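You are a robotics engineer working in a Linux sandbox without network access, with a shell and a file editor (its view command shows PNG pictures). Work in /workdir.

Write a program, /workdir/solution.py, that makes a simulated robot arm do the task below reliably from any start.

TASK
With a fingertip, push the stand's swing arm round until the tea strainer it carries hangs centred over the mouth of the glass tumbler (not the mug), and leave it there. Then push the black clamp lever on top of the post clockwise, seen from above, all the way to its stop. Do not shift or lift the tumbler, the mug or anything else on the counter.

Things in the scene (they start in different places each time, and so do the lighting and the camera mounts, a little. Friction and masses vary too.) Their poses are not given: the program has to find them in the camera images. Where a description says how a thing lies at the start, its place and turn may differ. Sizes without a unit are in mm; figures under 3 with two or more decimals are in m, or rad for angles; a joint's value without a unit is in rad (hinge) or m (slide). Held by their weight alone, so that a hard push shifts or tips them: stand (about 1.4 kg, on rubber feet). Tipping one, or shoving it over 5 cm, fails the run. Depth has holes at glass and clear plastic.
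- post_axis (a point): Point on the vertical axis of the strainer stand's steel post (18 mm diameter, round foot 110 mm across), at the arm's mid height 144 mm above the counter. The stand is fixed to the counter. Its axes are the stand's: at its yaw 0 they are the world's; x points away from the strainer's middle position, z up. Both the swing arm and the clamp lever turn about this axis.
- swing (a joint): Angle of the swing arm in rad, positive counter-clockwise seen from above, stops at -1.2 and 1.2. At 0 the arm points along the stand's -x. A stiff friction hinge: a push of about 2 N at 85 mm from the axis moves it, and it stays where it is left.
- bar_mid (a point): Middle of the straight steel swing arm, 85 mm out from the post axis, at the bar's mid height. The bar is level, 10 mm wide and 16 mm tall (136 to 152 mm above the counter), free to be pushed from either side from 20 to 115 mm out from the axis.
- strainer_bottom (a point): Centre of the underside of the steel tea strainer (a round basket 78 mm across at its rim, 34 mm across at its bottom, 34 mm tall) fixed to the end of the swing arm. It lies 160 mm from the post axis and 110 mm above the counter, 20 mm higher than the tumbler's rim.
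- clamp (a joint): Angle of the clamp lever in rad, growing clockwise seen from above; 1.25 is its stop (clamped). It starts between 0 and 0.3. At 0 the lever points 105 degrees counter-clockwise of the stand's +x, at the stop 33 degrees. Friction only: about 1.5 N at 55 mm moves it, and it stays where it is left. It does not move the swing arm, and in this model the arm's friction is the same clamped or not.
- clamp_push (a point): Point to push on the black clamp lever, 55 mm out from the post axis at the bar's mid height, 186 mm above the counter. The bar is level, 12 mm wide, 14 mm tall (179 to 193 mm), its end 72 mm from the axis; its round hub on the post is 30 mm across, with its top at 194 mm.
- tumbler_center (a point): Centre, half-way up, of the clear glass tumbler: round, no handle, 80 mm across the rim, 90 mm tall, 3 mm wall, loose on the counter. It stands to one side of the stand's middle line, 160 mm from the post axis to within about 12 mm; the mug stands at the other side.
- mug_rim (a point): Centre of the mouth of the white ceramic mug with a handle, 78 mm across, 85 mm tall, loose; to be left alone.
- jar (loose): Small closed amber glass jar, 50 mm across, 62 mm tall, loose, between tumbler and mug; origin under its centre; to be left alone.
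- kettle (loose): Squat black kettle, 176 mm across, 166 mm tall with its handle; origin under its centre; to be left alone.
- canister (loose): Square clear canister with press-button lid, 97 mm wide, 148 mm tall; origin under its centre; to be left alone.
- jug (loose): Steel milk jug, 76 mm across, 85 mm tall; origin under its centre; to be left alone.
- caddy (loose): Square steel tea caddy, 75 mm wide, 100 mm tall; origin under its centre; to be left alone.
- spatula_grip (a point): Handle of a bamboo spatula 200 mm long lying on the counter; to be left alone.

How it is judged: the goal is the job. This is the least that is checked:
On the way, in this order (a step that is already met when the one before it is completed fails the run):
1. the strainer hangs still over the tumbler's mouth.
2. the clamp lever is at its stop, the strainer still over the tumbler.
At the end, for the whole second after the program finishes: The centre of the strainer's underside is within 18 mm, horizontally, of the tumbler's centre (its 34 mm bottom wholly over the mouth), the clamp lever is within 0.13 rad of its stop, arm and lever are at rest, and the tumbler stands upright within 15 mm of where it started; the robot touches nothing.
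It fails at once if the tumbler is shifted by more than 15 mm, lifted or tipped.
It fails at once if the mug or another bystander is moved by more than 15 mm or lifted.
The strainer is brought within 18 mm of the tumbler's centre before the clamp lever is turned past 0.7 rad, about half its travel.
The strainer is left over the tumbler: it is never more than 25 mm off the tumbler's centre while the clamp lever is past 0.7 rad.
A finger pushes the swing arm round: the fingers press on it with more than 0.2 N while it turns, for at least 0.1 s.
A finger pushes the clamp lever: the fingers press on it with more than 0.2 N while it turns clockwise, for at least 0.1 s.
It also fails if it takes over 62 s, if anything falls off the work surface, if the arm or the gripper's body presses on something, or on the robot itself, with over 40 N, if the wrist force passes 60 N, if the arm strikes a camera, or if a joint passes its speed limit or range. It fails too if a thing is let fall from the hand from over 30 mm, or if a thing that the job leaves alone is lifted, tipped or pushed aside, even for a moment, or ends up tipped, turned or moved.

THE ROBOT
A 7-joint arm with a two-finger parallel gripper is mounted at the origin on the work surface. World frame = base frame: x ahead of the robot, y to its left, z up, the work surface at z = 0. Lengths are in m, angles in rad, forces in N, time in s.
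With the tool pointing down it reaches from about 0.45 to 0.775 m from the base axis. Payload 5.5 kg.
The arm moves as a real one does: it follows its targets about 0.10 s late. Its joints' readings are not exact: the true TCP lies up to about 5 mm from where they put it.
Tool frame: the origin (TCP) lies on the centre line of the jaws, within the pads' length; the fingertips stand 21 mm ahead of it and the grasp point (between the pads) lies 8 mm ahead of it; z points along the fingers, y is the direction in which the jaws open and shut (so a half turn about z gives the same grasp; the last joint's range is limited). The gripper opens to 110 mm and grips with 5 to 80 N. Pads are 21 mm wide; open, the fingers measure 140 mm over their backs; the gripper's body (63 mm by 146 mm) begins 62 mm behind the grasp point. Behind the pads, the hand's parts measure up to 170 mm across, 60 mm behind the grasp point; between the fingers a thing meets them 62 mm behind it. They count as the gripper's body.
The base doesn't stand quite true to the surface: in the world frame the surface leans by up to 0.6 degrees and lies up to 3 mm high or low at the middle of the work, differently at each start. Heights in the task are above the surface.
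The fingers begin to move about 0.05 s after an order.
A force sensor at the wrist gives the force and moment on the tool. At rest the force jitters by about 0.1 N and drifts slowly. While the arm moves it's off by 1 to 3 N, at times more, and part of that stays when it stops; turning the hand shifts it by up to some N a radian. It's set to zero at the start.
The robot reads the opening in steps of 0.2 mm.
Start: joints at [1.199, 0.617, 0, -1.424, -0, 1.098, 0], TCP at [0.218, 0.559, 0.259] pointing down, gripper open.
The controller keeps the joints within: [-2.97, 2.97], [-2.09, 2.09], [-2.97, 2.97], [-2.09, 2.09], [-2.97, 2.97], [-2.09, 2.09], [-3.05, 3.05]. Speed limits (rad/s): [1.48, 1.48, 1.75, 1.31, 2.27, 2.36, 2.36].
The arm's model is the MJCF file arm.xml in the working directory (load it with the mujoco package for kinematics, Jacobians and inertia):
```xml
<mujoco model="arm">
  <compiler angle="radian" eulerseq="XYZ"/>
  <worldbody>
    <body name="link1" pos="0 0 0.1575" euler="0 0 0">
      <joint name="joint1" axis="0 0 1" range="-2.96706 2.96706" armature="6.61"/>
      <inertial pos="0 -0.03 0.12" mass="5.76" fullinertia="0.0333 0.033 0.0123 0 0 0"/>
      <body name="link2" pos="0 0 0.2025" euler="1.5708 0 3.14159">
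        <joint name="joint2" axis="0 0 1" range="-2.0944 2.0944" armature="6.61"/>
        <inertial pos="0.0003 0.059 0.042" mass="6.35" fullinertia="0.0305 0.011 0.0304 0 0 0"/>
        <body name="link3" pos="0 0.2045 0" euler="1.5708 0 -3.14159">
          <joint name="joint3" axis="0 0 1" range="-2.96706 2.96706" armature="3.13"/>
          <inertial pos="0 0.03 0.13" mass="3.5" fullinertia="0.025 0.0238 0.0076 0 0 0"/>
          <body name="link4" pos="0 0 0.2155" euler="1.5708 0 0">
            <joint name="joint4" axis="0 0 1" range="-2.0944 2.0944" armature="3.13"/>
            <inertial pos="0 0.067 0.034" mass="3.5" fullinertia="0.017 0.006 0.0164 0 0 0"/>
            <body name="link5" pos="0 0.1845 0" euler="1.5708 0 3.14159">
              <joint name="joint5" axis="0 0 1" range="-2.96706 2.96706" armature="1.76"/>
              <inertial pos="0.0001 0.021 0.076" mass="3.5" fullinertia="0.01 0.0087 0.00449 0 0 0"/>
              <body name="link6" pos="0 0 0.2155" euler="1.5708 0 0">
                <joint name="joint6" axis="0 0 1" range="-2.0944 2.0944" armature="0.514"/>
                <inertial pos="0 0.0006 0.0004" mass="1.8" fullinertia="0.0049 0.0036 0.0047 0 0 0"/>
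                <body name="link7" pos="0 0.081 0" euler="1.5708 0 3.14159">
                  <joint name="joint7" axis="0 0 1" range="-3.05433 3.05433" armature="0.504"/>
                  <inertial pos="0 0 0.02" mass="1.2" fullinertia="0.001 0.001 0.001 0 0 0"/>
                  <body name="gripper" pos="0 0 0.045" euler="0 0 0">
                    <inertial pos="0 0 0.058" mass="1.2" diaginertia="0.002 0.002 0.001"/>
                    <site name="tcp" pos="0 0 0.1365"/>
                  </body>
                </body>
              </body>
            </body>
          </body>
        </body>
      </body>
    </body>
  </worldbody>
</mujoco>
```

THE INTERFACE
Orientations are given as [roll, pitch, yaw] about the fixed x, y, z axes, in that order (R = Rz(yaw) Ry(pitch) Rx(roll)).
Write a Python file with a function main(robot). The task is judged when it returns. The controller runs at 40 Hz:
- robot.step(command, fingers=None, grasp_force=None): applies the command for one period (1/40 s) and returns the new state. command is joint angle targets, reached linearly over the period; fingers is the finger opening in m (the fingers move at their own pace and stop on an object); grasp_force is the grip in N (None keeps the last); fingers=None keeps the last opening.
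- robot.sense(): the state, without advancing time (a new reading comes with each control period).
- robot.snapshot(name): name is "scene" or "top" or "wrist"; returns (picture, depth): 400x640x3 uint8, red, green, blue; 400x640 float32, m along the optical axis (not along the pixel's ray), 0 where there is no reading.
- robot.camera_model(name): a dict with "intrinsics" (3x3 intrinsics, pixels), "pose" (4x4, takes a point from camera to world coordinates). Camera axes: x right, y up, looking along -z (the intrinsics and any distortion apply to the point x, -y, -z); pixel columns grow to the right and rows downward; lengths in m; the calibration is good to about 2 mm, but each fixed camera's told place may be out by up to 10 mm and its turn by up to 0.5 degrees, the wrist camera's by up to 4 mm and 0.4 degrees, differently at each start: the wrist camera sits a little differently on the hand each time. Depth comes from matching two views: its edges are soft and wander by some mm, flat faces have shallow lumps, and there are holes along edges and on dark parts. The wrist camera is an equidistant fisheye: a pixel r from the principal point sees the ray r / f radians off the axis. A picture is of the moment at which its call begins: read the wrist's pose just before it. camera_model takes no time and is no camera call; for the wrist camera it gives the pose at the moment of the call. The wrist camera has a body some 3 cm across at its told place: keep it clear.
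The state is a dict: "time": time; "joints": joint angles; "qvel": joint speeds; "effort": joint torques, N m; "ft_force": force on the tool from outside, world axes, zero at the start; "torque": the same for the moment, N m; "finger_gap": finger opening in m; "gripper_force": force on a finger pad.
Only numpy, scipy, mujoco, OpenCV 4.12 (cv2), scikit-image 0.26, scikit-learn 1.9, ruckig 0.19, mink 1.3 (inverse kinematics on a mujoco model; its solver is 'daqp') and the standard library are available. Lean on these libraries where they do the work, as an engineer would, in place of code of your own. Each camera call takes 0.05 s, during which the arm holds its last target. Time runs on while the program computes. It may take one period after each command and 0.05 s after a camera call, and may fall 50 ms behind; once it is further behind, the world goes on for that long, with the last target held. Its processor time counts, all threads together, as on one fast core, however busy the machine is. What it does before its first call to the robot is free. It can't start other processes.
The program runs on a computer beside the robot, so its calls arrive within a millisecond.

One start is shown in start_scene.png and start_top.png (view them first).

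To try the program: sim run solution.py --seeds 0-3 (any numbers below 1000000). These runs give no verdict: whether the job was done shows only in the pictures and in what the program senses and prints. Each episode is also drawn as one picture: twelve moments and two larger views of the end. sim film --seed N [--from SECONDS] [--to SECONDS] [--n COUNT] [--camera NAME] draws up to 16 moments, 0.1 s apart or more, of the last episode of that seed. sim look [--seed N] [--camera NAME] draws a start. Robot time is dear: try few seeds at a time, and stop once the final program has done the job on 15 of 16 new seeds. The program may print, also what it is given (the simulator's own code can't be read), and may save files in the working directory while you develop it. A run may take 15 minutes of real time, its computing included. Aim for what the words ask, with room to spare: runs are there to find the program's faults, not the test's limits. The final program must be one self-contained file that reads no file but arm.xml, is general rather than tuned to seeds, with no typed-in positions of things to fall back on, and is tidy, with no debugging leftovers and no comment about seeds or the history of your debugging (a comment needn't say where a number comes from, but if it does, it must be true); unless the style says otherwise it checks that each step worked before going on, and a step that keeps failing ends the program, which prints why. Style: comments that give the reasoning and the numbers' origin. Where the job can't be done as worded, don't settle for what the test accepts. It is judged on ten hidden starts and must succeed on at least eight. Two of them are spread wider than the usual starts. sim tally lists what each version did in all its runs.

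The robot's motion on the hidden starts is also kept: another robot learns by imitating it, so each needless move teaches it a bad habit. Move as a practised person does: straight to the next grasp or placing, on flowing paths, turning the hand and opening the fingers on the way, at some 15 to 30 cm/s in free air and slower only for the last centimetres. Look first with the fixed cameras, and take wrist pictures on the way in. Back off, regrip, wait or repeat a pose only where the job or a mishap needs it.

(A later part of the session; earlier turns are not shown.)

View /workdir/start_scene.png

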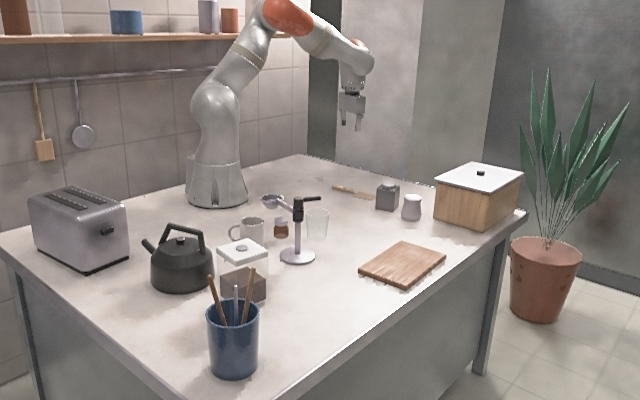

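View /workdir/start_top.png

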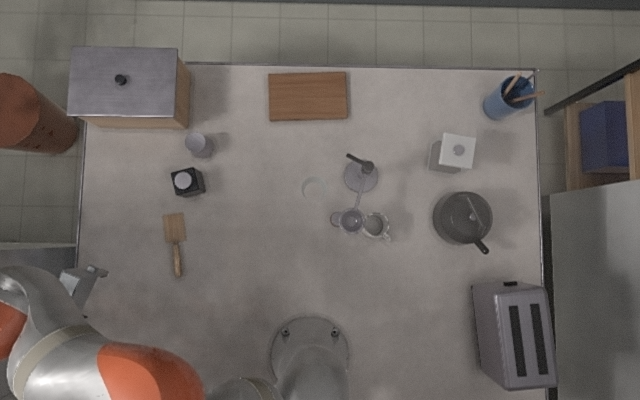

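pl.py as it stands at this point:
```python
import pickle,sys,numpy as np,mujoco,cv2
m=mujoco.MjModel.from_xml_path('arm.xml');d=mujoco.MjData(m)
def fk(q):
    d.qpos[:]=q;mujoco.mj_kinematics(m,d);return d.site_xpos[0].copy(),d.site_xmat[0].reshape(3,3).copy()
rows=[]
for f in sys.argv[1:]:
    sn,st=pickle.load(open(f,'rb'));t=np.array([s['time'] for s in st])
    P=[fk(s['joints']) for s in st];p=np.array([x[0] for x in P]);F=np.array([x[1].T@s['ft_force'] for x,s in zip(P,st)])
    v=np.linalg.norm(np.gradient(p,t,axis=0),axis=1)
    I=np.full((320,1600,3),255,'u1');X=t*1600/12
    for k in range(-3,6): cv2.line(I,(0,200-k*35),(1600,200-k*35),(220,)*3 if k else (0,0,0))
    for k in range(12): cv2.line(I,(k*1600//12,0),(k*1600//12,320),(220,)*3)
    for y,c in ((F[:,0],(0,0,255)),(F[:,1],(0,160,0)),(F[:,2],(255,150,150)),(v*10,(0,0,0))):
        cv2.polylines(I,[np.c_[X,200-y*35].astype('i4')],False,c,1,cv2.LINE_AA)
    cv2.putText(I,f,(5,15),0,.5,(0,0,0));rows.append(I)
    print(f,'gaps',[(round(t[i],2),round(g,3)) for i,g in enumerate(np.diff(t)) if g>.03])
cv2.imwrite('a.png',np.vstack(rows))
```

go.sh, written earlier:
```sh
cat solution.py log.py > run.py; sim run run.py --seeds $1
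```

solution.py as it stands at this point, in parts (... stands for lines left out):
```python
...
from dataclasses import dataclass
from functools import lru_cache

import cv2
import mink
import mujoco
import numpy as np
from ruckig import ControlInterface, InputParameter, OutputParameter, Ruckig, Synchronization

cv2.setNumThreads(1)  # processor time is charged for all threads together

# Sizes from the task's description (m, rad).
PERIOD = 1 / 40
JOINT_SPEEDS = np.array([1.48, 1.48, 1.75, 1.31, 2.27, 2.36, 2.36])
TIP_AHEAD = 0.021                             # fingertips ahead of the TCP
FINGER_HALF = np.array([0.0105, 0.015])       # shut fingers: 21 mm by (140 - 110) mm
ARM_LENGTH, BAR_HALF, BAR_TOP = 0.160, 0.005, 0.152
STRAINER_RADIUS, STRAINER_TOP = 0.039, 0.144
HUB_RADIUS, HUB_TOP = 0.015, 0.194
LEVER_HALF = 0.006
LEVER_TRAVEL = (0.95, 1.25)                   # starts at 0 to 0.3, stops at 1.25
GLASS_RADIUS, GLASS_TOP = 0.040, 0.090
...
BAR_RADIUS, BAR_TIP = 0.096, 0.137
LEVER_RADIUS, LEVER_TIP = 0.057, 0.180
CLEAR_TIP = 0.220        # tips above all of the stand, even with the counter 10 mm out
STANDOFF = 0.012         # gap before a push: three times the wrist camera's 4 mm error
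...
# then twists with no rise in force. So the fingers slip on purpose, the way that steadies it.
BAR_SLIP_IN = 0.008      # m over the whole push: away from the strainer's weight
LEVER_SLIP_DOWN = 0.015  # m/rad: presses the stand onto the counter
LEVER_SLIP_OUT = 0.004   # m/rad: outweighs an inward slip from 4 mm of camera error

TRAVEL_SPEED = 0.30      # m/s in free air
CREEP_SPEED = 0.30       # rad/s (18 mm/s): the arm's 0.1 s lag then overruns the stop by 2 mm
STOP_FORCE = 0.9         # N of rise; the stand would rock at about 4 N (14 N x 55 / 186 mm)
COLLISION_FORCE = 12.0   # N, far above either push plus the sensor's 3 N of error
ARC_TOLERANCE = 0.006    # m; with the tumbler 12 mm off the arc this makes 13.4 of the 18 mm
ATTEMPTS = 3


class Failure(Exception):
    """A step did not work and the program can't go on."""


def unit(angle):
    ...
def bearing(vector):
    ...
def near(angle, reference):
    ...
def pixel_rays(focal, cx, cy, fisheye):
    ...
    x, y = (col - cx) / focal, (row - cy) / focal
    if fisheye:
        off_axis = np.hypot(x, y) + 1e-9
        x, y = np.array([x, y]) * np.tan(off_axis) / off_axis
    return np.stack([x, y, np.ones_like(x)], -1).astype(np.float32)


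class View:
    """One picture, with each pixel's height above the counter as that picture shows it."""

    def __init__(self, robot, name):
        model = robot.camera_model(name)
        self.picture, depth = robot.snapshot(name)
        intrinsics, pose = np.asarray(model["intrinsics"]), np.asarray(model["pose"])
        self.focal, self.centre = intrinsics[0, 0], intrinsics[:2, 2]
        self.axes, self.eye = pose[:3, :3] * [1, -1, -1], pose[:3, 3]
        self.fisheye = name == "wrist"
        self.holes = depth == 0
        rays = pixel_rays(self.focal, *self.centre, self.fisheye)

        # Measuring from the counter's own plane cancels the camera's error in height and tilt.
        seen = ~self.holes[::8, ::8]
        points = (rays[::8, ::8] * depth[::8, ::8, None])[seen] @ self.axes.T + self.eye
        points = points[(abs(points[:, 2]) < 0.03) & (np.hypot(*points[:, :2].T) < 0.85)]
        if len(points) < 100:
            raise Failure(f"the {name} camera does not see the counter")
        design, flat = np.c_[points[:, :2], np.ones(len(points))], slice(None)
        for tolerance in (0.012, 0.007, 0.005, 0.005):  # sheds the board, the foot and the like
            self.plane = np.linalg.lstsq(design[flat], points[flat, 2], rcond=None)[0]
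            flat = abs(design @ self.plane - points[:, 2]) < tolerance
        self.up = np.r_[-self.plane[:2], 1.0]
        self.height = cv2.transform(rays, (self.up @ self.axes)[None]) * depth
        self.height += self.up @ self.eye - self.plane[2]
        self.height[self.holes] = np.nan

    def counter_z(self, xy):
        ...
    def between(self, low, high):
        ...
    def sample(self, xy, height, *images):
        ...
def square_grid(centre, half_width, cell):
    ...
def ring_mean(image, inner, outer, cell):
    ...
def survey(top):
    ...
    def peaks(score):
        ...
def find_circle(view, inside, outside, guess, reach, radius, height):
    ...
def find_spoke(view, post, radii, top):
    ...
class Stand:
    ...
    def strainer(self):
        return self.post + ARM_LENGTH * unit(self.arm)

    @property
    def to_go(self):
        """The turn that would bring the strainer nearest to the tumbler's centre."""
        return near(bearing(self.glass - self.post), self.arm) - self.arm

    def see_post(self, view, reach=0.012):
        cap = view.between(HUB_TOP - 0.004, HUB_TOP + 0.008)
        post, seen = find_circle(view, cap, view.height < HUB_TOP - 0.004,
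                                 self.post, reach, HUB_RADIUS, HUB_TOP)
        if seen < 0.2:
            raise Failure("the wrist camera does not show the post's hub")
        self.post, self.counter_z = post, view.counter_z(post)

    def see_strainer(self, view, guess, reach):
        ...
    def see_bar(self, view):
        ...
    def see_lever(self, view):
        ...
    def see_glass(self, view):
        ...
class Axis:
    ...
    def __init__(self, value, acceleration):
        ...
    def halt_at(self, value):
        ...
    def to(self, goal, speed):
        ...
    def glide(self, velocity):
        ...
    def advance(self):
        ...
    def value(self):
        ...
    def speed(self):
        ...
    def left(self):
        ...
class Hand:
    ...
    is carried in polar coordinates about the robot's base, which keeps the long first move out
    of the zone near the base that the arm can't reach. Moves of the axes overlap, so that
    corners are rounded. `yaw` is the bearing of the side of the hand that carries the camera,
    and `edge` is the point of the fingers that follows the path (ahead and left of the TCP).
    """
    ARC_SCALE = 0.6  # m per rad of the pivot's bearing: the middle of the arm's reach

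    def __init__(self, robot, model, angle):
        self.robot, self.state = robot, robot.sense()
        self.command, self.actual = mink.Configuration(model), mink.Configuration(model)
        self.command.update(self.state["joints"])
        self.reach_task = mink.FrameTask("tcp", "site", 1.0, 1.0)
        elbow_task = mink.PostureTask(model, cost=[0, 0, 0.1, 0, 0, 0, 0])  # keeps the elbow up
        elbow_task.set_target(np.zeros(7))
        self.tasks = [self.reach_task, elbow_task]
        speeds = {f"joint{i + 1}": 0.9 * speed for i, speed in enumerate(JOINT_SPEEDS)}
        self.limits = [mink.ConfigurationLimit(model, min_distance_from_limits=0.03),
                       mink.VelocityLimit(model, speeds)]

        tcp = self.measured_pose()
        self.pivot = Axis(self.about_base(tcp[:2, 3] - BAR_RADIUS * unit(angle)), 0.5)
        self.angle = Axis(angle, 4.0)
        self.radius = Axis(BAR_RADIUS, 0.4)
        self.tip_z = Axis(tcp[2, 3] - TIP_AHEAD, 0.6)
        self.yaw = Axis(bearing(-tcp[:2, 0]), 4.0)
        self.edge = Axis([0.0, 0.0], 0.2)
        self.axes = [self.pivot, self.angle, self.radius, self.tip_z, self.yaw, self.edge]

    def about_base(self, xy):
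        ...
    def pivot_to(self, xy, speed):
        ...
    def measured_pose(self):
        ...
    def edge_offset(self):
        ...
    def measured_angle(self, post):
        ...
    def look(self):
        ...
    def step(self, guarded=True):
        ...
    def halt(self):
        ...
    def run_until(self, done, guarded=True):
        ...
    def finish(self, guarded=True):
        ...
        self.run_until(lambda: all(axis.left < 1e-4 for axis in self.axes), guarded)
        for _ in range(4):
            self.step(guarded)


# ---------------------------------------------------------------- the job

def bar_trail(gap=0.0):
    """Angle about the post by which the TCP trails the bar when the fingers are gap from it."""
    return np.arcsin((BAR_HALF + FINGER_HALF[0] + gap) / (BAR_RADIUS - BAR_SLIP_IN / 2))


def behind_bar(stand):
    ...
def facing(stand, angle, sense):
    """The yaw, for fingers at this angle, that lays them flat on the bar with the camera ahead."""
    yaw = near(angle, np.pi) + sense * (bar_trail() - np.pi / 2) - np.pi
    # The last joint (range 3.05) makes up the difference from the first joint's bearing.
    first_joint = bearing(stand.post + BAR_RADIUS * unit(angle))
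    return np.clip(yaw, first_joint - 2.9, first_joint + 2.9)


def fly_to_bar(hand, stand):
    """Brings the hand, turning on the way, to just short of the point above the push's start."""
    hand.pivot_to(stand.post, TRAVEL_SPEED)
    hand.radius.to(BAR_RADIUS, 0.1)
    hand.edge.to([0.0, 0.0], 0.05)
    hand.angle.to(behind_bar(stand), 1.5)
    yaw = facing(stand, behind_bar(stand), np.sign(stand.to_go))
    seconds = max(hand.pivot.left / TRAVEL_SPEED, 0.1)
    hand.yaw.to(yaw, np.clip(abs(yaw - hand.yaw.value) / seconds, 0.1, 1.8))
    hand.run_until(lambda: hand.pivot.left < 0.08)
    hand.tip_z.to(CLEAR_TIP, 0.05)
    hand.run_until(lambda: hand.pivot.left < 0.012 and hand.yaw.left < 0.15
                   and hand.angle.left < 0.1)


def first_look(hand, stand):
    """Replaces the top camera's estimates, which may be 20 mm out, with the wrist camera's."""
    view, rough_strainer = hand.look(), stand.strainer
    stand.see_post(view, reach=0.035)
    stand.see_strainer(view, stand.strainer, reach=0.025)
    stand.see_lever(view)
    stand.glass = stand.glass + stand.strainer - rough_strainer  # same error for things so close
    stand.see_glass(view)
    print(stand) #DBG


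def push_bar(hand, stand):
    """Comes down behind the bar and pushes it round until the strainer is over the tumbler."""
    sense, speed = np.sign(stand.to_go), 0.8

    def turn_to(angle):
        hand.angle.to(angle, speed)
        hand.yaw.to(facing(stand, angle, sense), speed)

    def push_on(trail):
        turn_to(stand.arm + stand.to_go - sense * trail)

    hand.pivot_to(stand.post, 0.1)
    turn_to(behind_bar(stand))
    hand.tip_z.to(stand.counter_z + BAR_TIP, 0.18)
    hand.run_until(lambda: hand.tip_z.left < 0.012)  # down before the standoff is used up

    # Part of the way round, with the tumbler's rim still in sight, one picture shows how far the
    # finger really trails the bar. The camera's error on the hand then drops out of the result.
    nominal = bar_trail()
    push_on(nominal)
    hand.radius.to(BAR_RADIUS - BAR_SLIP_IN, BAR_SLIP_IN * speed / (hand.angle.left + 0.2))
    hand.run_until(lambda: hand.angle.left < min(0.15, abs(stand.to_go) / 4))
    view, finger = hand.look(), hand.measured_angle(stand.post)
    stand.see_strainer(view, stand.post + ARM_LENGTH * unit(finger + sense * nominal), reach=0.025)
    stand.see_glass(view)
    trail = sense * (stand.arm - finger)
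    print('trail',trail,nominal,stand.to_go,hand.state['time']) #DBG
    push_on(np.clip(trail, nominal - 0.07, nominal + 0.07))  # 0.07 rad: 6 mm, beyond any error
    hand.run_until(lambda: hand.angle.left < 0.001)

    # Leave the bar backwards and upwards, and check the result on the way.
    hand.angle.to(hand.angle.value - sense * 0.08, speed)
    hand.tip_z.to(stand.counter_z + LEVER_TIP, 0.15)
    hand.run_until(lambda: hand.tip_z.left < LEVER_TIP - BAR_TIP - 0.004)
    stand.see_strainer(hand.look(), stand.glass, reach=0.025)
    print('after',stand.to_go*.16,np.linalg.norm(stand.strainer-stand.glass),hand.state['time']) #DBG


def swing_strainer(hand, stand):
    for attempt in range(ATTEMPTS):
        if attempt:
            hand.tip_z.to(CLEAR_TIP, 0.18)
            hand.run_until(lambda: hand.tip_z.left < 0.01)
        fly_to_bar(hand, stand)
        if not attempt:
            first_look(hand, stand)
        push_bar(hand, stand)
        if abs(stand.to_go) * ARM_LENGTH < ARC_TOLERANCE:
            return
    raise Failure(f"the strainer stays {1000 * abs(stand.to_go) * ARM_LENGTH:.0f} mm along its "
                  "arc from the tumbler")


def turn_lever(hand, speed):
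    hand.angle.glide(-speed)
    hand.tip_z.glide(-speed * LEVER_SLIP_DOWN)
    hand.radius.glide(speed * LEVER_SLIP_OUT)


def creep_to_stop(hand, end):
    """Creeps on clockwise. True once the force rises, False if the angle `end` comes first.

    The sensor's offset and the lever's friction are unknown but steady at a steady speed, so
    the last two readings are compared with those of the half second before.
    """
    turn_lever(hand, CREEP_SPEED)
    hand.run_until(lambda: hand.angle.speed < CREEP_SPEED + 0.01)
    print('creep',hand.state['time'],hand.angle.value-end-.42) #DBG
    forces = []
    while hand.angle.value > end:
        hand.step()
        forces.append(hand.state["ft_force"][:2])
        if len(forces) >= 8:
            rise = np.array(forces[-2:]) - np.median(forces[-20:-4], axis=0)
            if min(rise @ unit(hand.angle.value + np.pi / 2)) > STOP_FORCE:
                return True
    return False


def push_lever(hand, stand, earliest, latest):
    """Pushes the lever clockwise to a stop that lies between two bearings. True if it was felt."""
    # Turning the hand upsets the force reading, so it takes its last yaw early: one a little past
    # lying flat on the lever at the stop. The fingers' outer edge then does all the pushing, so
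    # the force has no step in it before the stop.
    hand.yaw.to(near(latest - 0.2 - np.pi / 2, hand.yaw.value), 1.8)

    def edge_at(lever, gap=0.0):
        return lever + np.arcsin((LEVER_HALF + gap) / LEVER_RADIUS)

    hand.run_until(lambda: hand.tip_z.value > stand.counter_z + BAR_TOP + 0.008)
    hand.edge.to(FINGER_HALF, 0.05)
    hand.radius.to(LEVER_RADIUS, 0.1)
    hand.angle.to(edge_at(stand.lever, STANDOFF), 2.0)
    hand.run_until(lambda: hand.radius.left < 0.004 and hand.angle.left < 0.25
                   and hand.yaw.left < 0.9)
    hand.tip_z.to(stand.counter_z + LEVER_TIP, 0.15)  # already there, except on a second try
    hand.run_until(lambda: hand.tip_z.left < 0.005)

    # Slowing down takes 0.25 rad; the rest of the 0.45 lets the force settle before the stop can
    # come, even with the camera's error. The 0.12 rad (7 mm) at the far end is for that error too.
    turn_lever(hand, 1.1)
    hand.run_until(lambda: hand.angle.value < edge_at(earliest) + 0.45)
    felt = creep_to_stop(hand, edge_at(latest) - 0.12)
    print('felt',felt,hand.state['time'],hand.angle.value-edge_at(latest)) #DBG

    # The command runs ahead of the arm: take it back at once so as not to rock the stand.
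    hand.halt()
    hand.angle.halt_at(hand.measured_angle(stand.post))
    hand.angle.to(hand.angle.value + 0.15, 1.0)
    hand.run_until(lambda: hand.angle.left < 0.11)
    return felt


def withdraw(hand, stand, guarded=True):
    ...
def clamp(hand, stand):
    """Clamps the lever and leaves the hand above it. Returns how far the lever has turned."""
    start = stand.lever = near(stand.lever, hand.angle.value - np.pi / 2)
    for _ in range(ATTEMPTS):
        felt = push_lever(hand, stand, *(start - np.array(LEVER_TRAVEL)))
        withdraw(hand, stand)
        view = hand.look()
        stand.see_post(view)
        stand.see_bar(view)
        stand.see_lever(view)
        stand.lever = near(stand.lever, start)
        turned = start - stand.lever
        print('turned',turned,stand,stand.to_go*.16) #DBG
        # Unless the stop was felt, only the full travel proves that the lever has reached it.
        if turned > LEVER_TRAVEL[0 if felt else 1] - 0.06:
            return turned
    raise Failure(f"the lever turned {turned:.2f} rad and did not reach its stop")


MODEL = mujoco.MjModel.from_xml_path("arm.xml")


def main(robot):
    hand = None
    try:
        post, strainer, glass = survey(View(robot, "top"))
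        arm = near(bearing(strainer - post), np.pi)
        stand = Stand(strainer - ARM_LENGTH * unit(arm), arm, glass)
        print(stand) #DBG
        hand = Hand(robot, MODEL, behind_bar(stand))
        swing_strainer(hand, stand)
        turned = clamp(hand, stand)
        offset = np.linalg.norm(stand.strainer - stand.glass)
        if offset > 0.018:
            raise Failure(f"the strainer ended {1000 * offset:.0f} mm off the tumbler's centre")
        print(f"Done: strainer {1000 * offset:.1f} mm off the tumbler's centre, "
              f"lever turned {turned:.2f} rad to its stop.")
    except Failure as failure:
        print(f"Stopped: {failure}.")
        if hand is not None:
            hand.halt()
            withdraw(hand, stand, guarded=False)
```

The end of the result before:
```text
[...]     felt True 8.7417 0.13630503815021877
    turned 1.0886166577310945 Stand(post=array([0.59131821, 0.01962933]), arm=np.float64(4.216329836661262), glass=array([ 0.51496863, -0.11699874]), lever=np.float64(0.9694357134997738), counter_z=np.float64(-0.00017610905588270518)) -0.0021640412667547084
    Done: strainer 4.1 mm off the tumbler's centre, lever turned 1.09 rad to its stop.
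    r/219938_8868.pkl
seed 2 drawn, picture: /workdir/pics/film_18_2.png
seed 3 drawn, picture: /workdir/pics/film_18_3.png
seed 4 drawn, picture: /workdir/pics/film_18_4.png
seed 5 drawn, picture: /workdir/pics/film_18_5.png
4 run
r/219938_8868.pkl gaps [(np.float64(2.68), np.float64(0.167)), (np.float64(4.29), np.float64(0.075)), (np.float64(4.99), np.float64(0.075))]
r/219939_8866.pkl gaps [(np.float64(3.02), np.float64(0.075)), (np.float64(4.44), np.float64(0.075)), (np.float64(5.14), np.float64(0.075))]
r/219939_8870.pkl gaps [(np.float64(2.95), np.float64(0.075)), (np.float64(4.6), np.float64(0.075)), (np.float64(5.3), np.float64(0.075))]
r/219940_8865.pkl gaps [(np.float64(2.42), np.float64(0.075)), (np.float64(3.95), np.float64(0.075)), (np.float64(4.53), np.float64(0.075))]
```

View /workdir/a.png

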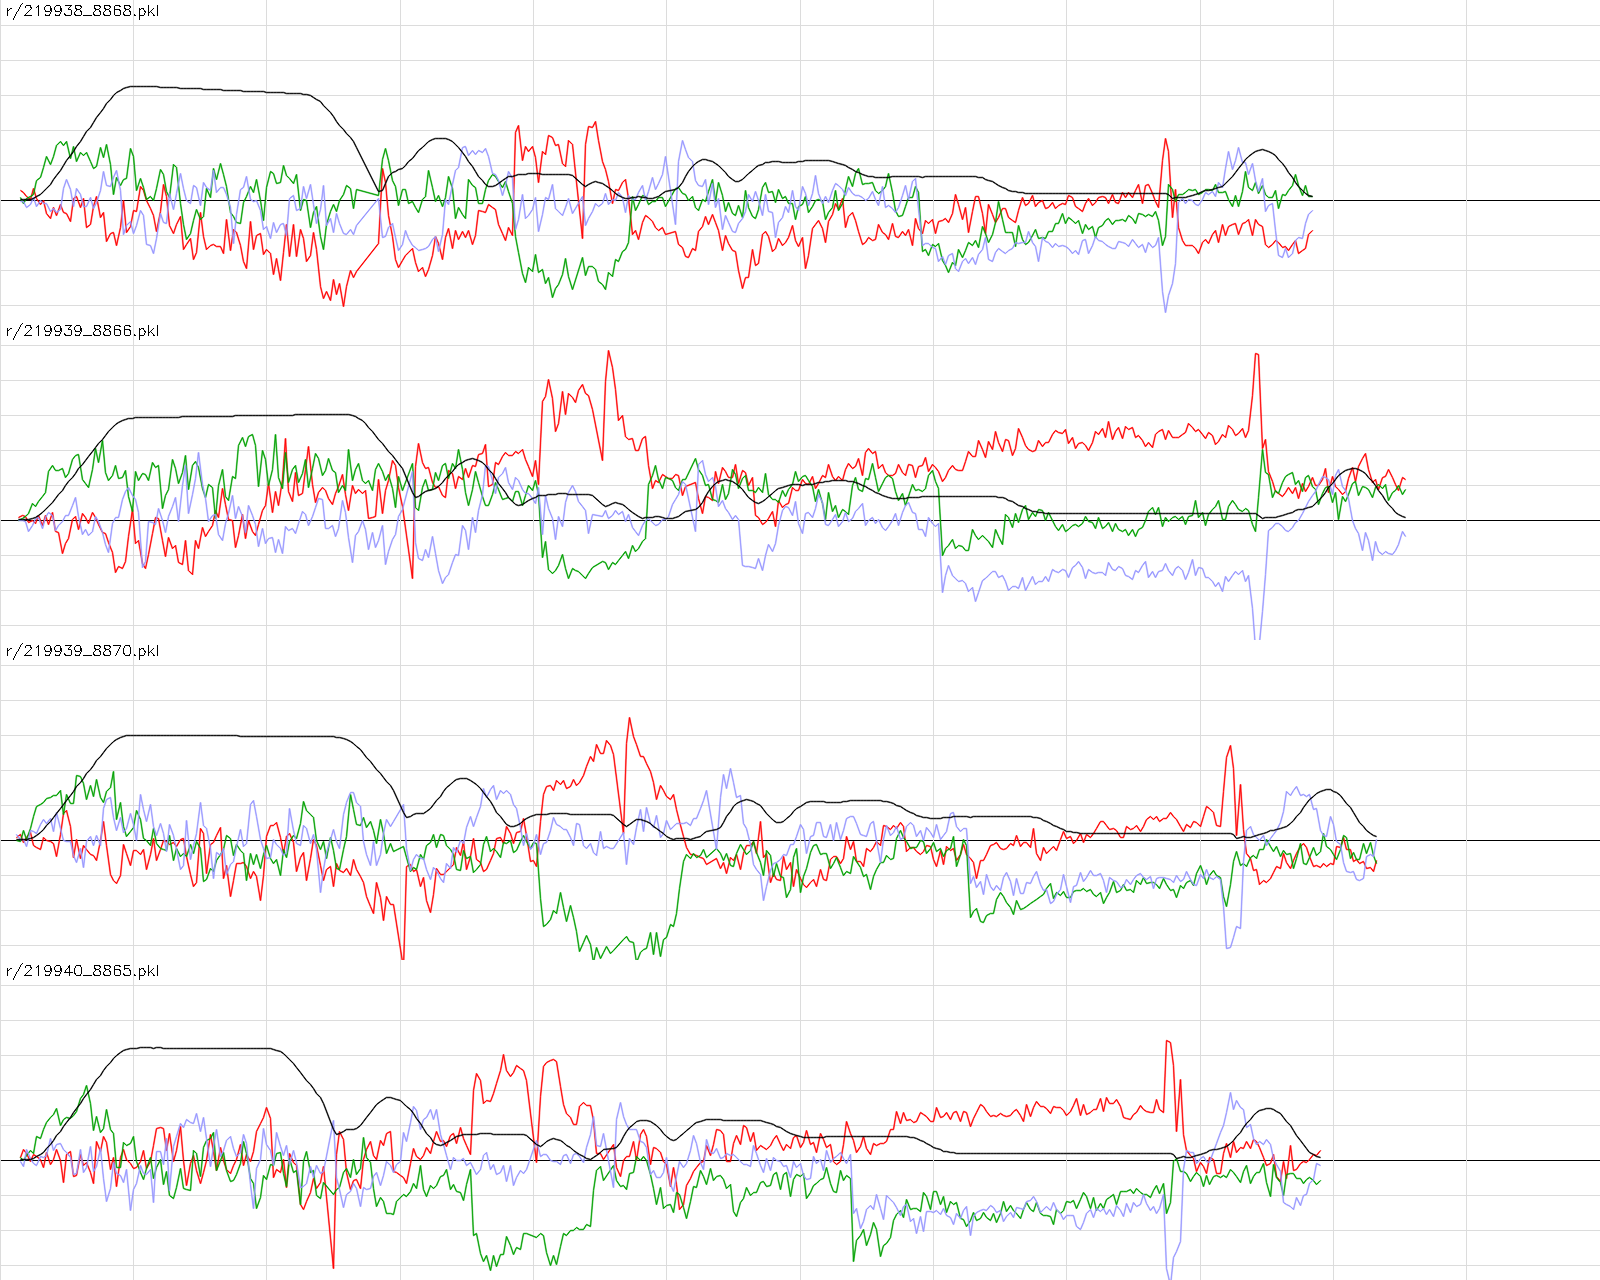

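```bash
cd /workdir; python - <<'E'
s=open('solution.py').read()
def rep(a,b):
    global s
    assert s.count(a)==1,a
    s=s.replace(a,b)
def between(a,b,new):
    global s
    i=s.index(a);j=s.index(b,i);s=s[:i]+new+s[j:]
rep('''MODEL = mujoco.MjModel.from_xml_path("arm.xml")


''','')
rep('''charged for all threads together
''','''charged for all threads together
MODEL = mujoco.MjModel.from_xml_path("arm.xml")
''')
rep("robot, model, angle):","robot, angle):")
rep("mink.Configuration(model), mink.Configuration(model)","mink.Configuration(MODEL), mink.Configuration(MODEL)")
rep("PostureTask(model","PostureTask(MODEL");rep("ConfigurationLimit(model","ConfigurationLimit(MODEL");rep("VelocityLimit(model","VelocityLimit(MODEL")
rep("STOP_FORCE = 0.9         # N of rise; the stand would rock at about 4 N (14 N x 55 / 186 mm)",
    "STOP_FORCE = 1.0         # N of rise; measured: 0.2 N of noise, over 2 N at the stop")
rep("ARC_TOLERANCE = 0.006    # m; with the tumbler 12 mm off the arc this makes 13.4 of the 18 mm",
    "ARC_TOLERANCE = 0.008    # m; with the tumbler 12 mm off the arc this makes 14.4 of the 18 mm")
rep('''        forces.append(hand.state["ft_force"][:2])''','''        forces.append(hand.state["ft_force"])''')
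rep('''            if min(rise @ unit(hand.angle.value + np.pi / 2)) > STOP_FORCE:''',
'''            # The lever pushes the finger back and, by friction, about as much upwards.
            resisting = np.r_[unit(hand.angle.value + np.pi / 2), 1.0] / np.sqrt(2)
            if min(rise @ resisting) > STOP_FORCE:''')
rep("reach=0.012","reach=0.02")
rep('''    yaw = near(angle, np.pi) + sense * (bar_trail() - np.pi / 2) - np.pi
    # The last joint (range 3.05) makes up the difference from the first joint's bearing.
    first_joint = bearing(stand.post + BAR_RADIUS * unit(angle))
    return np.clip(yaw, first_joint - 2.9, first_joint + 2.9)
''','''    inwards = angle + sense * bar_trail() - np.pi  # along the bar, towards the post
    return within_range(inwards - sense * np.pi / 2, stand.post + BAR_RADIUS * unit(angle))
''')
rep('''def bar_trail(''','''def within_range(yaw, xy):
    """The nearest yaw that the last joint (range 3.05 rad) can give the hand at this place."""
    return np.clip(yaw, bearing(xy) - 2.9, bearing(xy) + 2.9)


def bar_trail(''')
rep("hand.yaw.to(near(latest - 0.2 - np.pi / 2, hand.yaw.value), 1.8)","hand.yaw.to(within_range(latest - 0.2 - np.pi / 2, stand.post), 1.8)")
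rep("    hand.tip_z.to(CLEAR_TIP, 0.05)","    hand.tip_z.to(stand.counter_z + CLEAR_TIP, 0.05)")
rep("sense * 0.08, speed)","sense * 0.1, speed)")
rep("stand.see_strainer(hand.look(), stand.glass, reach=0.025)","stand.see_strainer(hand.look(), stand.glass, reach=0.035)")
between("def swing_strainer","def turn_lever",'''def swing_strainer(hand, stand):
    """Starts above the bar and ends rising from it, with the strainer over the tumbler."""
    for attempt in range(ATTEMPTS):
        if attempt:
            hand.tip_z.to(stand.counter_z + CLEAR_TIP, 0.18)
            hand.run_until(lambda: hand.tip_z.left < 0.01)
            fly_to_bar(hand, stand)
        push_bar(hand, stand)
        if stand.arc_error < ARC_TOLERANCE:
            return
    raise Failure(f"the strainer stays {1000 * stand.arc_error:.0f} mm along its arc from the "
                  "tumbler")


''')
rep('''    def see_post(''','''    @property
    def arc_error(self):
        return abs(self.to_go) * ARM_LENGTH

    def see_post(''')
rep('''    hand.run_until(lambda: hand.tip_z.value > stand.counter_z + BAR_TOP + 0.008)
''','''    if hand.angle.value > stand.arm:  # the bar is in the way: rise over it first
        hand.run_until(lambda: hand.tip_z.value > stand.counter_z + BAR_TOP + 0.008)
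''')
rep('''        hand = Hand(robot, MODEL, behind_bar(stand))
        swing_strainer(hand, stand)
        turned = clamp(hand, stand)
''','''        rays_of(robot.camera_model("wrist"), fisheye=True)  # cached now, not while moving
        hand = Hand(robot, behind_bar(stand))

        fly_to_bar(hand, stand)
        first_look(hand, stand)
        swing_strainer(hand, stand)
        turned = clamp(hand, stand)
        # Should the stand have twisted, the arm can still be pushed back. The limit is wider here,
        # as the camera's error has turned with the hand since the tumbler was last seen.
        if stand.arc_error > ARC_TOLERANCE + 0.004:
            fly_to_bar(hand, stand)
            swing_strainer(hand, stand)
            withdraw(hand, stand)

''')
rep('''class View:''','''def rays_of(model, fisheye):
    (focal, _, cx), (_, _, cy), _ = model["intrinsics"]
    return pixel_rays(focal, cx, cy, fisheye)


class View:''')
rep("pixel_rays(self.focal, *self.centre, self.fisheye)","rays_of(model, self.fisheye)")
open('solution.py','w').write(s)
# fault injection: overshoot the bar once, false stop once, pretend twist once
t=s.replace("    push_on(np.clip(trail, nominal - 0.07, nominal + 0.07))","    push_on(np.clip(trail, nominal - 0.07, nominal + 0.07)-(BIAS.pop() if BIAS else 0))")
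t=t.replace("    forces = []\n","    forces = []\n    if FALSE: return FALSE.pop()\n").replace("ATTEMPTS = 3","ATTEMPTS = 3\nBIAS=[.09];FALSE=[True]")
t=t.replace("> ARC_TOLERANCE + 0.004:","> 0:")
open('run.py','w').write(t+open('log.py').read())
E
mv r/* old; sim run run.py --seeds 6 | grep -v '^ *\(Stand\|strainer\|glass\)'; sh go.sh 7-9 | grep -v '^ *\(Stand\)'; sed -i 's/1600\/12/1600\/TT/;s/^rows=\[\]/rows=[]/;s/;t=np.array(\[s\[.time.\] for s in st\])/;t=np.array([s["time"] for s in st]);TT=max(12,t[-1])/' pl.py; python pl.py r/*
```

View /workdir/a.png

```text
seed 6: ran (18.9 s, 0.05 s of it while the program computed)
  peaks (forces smoothed over 0.04 s; joint_speed as a share of its limit): {'wrist_N': 3.22, 'joint_speed': 0.78}
  printed:
    trail 0.16998070762439887 0.16928565749459393 -0.19365605843349432 4.375
    after 0.013638711940757987 0.014144295203678646 5.025
    trail 0.1949342160666685 0.16928565749459393 0.03755097690381426 8.825
    after -0.003616969274174835 0.005655188718024401 9.375
    creep 11.25 0.17820635281119918
    felt True 11.25 0.47820635281119916
    turned 0.7026905304525966 Stand(post=array([ 0.6194266 , -0.05326142]), arm=np.float64(2.3703948575064793), glass=array([0.51030141, 0.05887037]), lever=np.float64(0.8457232231015328), counter_z=np.float64(0.009596185577452173)) -0.004446116351720235
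    creep 13.125 0.44963953341289614
    felt True 13.925 0.46313953341289604
    turned 0.698817409744322 Stand(post=array([ 0.62033569, -0.05389778]), arm=np.float64(2.3739224399149954), glass=array([0.51030141, 0.05887037]), lever=np.float64(0.8495963438098073), counter_z=np.float64(0.009618588296801617)) -0.004799631405352614
    creep 16.125 0.20589111244476582
    felt True 16.325 0.4458886450952759
    turned 0.7239708817253945 Stand(post=array([ 0.62033569, -0.05329778]), arm=np.float64(2.3787570202699264), glass=array([0.51030141, 0.05887037]), lever=np.float64(0.8244428718287349), counter_z=np.float64(0.00958213316156462)) -0.005146478335770155
    Stopped: the lever turned 0.72 rad and did not reach its stop.
    r/220024_12015.pkl
seed 6 drawn, picture: /workdir/pics/film_19_6.png
1 run
seed 7: ran (11.84 s, 0.12 s of it while the program computed)
  peaks (forces smoothed over 0.04 s; joint_speed as a share of its limit): {'wrist_N': 5.27, 'joint_speed': 0.79}
  printed:
    strainer 0.62523204 0.15699649823762857 [ 0.0035 -0.001 ]
    glass 0.7735135 [0.001 0.003]
    strainer 0.6692591 0.1567172411524689 [ 0.00333333 -0.00066667]
    glass 0.45675793 [0.0005 0.002 ]
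    trail 0.17485962998979065 0.16928565749459393 -0.21001665757714694 4.8417
    strainer 0.653439 0.15721826135054312 [ 0.0025 -0.003 ]
    after -0.0008019618428195941 0.0013157392884026373 5.3917
    creep 7.8667 0.1935378918392136
    felt True 9.2667 0.07351937332069547
    turned 1.0905726038513617 Stand(post=array([0.65276354, 0.02849762]), arm=np.float64(2.4844571853948203), glass=array([0.52082386, 0.12836407]), lever=np.float64(0.5996941852176727), counter_z=np.float64(0.008134748137060874)) 0.0014762636920860929
    Done: strainer 5.7 mm off the tumbler's centre, lever turned 1.09 rad to its stop.
    r/220048_12993.pkl
seed 8: ran (11.28 s, 0.11 s of it while the program computed)
  peaks (forces smoothed over 0.04 s; joint_speed as a share of its limit): {'wrist_N': 5.96, 'joint_speed': 0.79}
  printed:
    strainer 0.5485843 0.15684953524841186 [0.0032 0.0006]
    glass 0.74069464 [0.0025 0.002 ]
    strainer 0.6274084 0.15621852585424378 [ 0.00366667 -0.00133333]
    glass 0.5027962 [-0.0005  0.001 ]
    trail 0.1632099213506164 0.16928565749459393 -0.22417484668393417 4.3083
    strainer 0.60736626 0.15624835099006879 [-3.00000000e-03  5.55111512e-17]
    after -0.0009696700040630901 0.0066690842653579895 4.8833
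    creep 7.3583 0.18606448918842616
    felt True 8.7083 0.08104597066990804
    turned 1.1018218229223544 Stand(post=array([0.58105329, 0.10925899]), arm=np.float64(2.8293443843435586), glass=array([0.43149647, 0.15567819]), lever=np.float64(0.9401275662561872), counter_z=np.float64(0.0059292196512410935)) 0.0018075925119896397
    Done: strainer 3.8 mm off the tumbler's centre, lever turned 1.10 rad to its stop.
    r/220051_12995.pkl
seed 9: ran (12.62 s, 0.17 s of it while the program computed)
  peaks (forces smoothed over 0.04 s; joint_speed as a share of its limit): {'wrist_N': 5.19, 'joint_speed': 0.79}
  printed:
    strainer 0.66493934 0.15715589430252144 [0.003  0.0005]
    glass 0.77758723 [ 0.0005 -0.002 ]
    strainer 0.6998605 0.1539807055143606 [ 0.004  -0.0045]
    glass 0.46465012 [ 0.001 -0.002]
    trail 0.17014264187030648 0.16928565749459393 -0.22138806631009444 5.4
    strainer 0.6266637 0.15387509038023464 [ 0.00266667 -0.00566667]
    after -0.00027756217337966406 0.0003074253928623291 5.975
    creep 8.375 0.1786000283661872
    felt True 10.05 -0.02391849015233055
    turned 1.192387337814068 Stand(post=array([ 0.55617687, -0.20095298]), arm=np.float64(2.047781238161079), glass=array([ 0.48221282, -0.0534338 ]), lever=np.float64(0.2243887305645278), counter_z=np.float64(0.005317303406428775)) -0.001956665628893717
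    Done: strainer 5.4 mm off the tumbler's centre, lever turned 1.19 rad to its stop.
    r/220054_12992.pkl
seed 7 drawn, picture: /workdir/pics/film_22_7.png
seed 8 drawn, picture: /workdir/pics/film_22_8.png
seed 9 drawn, picture: /workdir/pics/film_22_9.png
3 run
r/220024_12015.pkl gaps [(np.float64(2.88), np.float64(0.075)), (np.float64(4.38), np.float64(0.075)), (np.float64(5.03), np.float64(0.075)), (np.float64(8.82), np.float64(0.075)), (np.float64(9.38), np.float64(0.075)), (np.float64(12.32), np.float64(0.075)), (np.float64(14.95), np.float64(0.075)), (np.float64(17.35), np.float64(0.075))]
r/220048_12993.pkl gaps [(np.float64(2.79), np.float64(0.075)), (np.float64(4.84), np.float64(0.075)), (np.float64(5.39), np.float64(0.075))]
r/220051_12995.pkl gaps [(np.float64(2.56), np.float64(0.075)), (np.float64(4.31), np.float64(0.075)), (np.float64(4.88), np.float64(0.075))]
r/220054_12992.pkl gaps [(np.float64(3.5), np.float64(0.075)), (np.float64(5.4), np.float64(0.075)), (np.float64(5.98), np.float64(0.075))]
```

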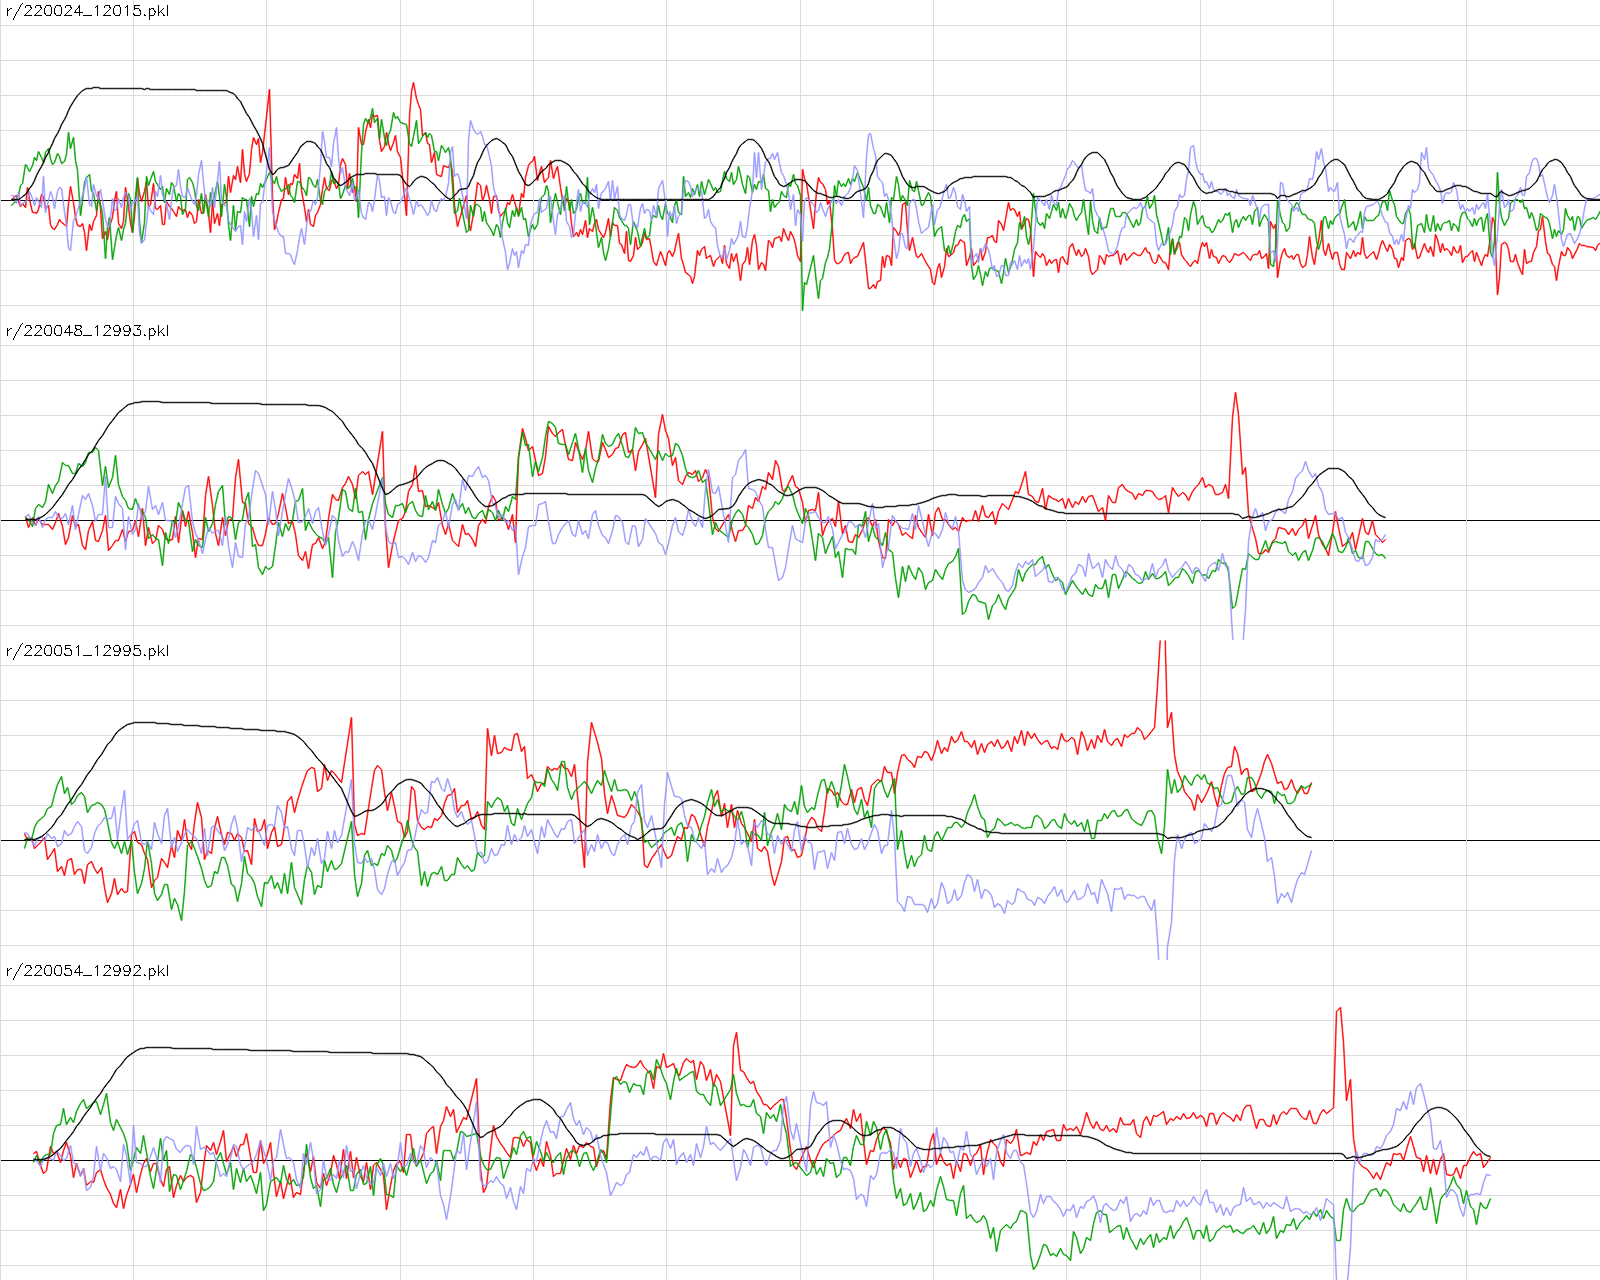

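```bash
cd /workdir; python - <<'E'
s=open('solution.py').read()
def rep(a,b):
    global s
    assert s.count(a)==1,a
    s=s.replace(a,b)
rep("def creep_to_stop(hand, end):","def creep_to_stop(hand, touch, end):")
rep('''half second before.
''','''half second before. Near the angle
    `touch`, where the finger first meets the lever, the rise must exceed that friction as well.
''')
rep("rise = np.array(forces[-2:]) -","rise = np.mean(forces[-2:], axis=0) -")
rep('''            if min(rise @ resisting) > STOP_FORCE:''','''            expected = LEVER_FORCE if hand.angle.value > touch - 0.2 else 0.0
            if rise @ resisting > expected + STOP_FORCE:''')
rep("creep_to_stop(hand, edge_at(latest) - 0.12)","creep_to_stop(hand, edge_at(stand.lever), edge_at(latest) - 0.12)")
rep("COLLISION_FORCE = 12.0","LEVER_FORCE = 2.5        # N, at most, to turn the lever: 1.5 of push and as much of drag\nCOLLISION_FORCE = 12.0")
rep('''has reached it.
''','''has reached it.
        # The 0.1 rad allows for the camera's error and is inside the task's 0.13.
''')
rep("else 1] - 0.06","else 1] - 0.1")
open('solution.py','w').write(s)
t=s.replace("    forces = []\n","    forces = []\n    if FALSE: return FALSE.pop()\n").replace("ATTEMPTS = 3","ATTEMPTS = 3\nFALSE=[True]")
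t=t.replace("> ARC_TOLERANCE + 0.004:","> 0:")
open('run.py','w').write(t+open('log.py').read())
E
cat > t6.py <<'E'
import sys
exec(open('pl.py').read().split('rows=[]')[0])
for f in sys.argv[1:]:
    sn,st=pickle.load(open(f,'rb'))
    c=np.array([fk(s['cmd'])[0] for s in st]);v=np.diff(c,axis=0)*40;F=np.array([s['ft_force'] for s in st])[1:]
    i=np.flatnonzero(abs(v[:,2]+.0045)<.0003);i=i[i>i[-1]-90];i=i[np.r_[0,np.flatnonzero(np.diff(i)>1)+1][-1]:]
    r=[]
    for k in range(8,len(i)+1):
        G=F[i[:k]];n=-v[i[k-1],:2];n/=np.linalg.norm(n);r.append((G[-2:].mean(0)-np.median(G[-20:-4],axis=0))@np.r_[n,1]/2**.5)
    print(f,len(r),'noise max',np.max(r[:-3]).round(2),'last',np.round(r[-3:],2))
E
python t6.py old/2199* r/22005* r/22004*; mv r/* old;  sim run run.py --seeds 6 | grep -v '^ *\(Stand\|strainer\|glass\)'
```

```text
old/219938_8868.pkl 50 noise max 0.28 last [-0.24  0.75  2.2 ]
old/219939_8866.pkl 71 noise max 0.4 last [0.01 0.75 2.31]
old/219939_8870.pkl 53 noise max 0.36 last [0.51 1.93 2.74]
old/219940_8865.pkl 72 noise max 0.34 last [-0.23  1.16  2.8 ]
r/220051_12995.pkl 57 noise max 0.42 last [0.29 1.12 3.41]
r/220054_12992.pkl 70 noise max 0.62 last [-0.03  1.8   3.92]
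r/220048_12993.pkl 59 noise max 0.69 last [-0.09  1.37  3.49]
seed 6: ran (17.77 s, 0.25 s of it while the program computed)
  peaks (forces smoothed over 0.04 s; joint_speed as a share of its limit): {'wrist_N': 5.3, 'joint_speed': 0.82}
  printed:
    trail 0.1704899252818306 0.16928565749459393 -0.19587793092683814 4.575
    after -0.000728660119186344 0.004788524947606944 5.1
    creep 7.6 0.17960176643036302
    felt True 7.6 0.479601766430363
    turned 0.6723395684991296 Stand(post=array([ 0.62028017, -0.0534757 ]), arm=np.float64(2.359704632193382), glass=array([0.51015887, 0.0591137 ]), lever=np.float64(0.8696763461545736), counter_z=np.float64(0.009639031704031385)) -0.002334683093651364
    creep 10.125 0.12987413355077454
    felt True 11.175 0.11487216556131208
    turned 1.0428421735436917 Stand(post=array([ 0.62078017, -0.0539757 ]), arm=np.float64(2.35239767067758), glass=array([0.51015887, 0.0591137 ]), lever=np.float64(0.49917374111001145), counter_z=np.float64(0.009650491743789815)) -0.0011576442113634755
    trail 0.19603405070748092 0.16928565749459393 0.006526698039317935 15.05
    after 0.0007150823556321484 0.0019381594290592873 15.55
    Done: strainer 1.9 mm off the tumbler's centre, lever turned 1.04 rad to its stop.
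    r/220135_15860.pkl
seed 6 drawn, picture: /workdir/pics/film_23_6.png
1 run
```

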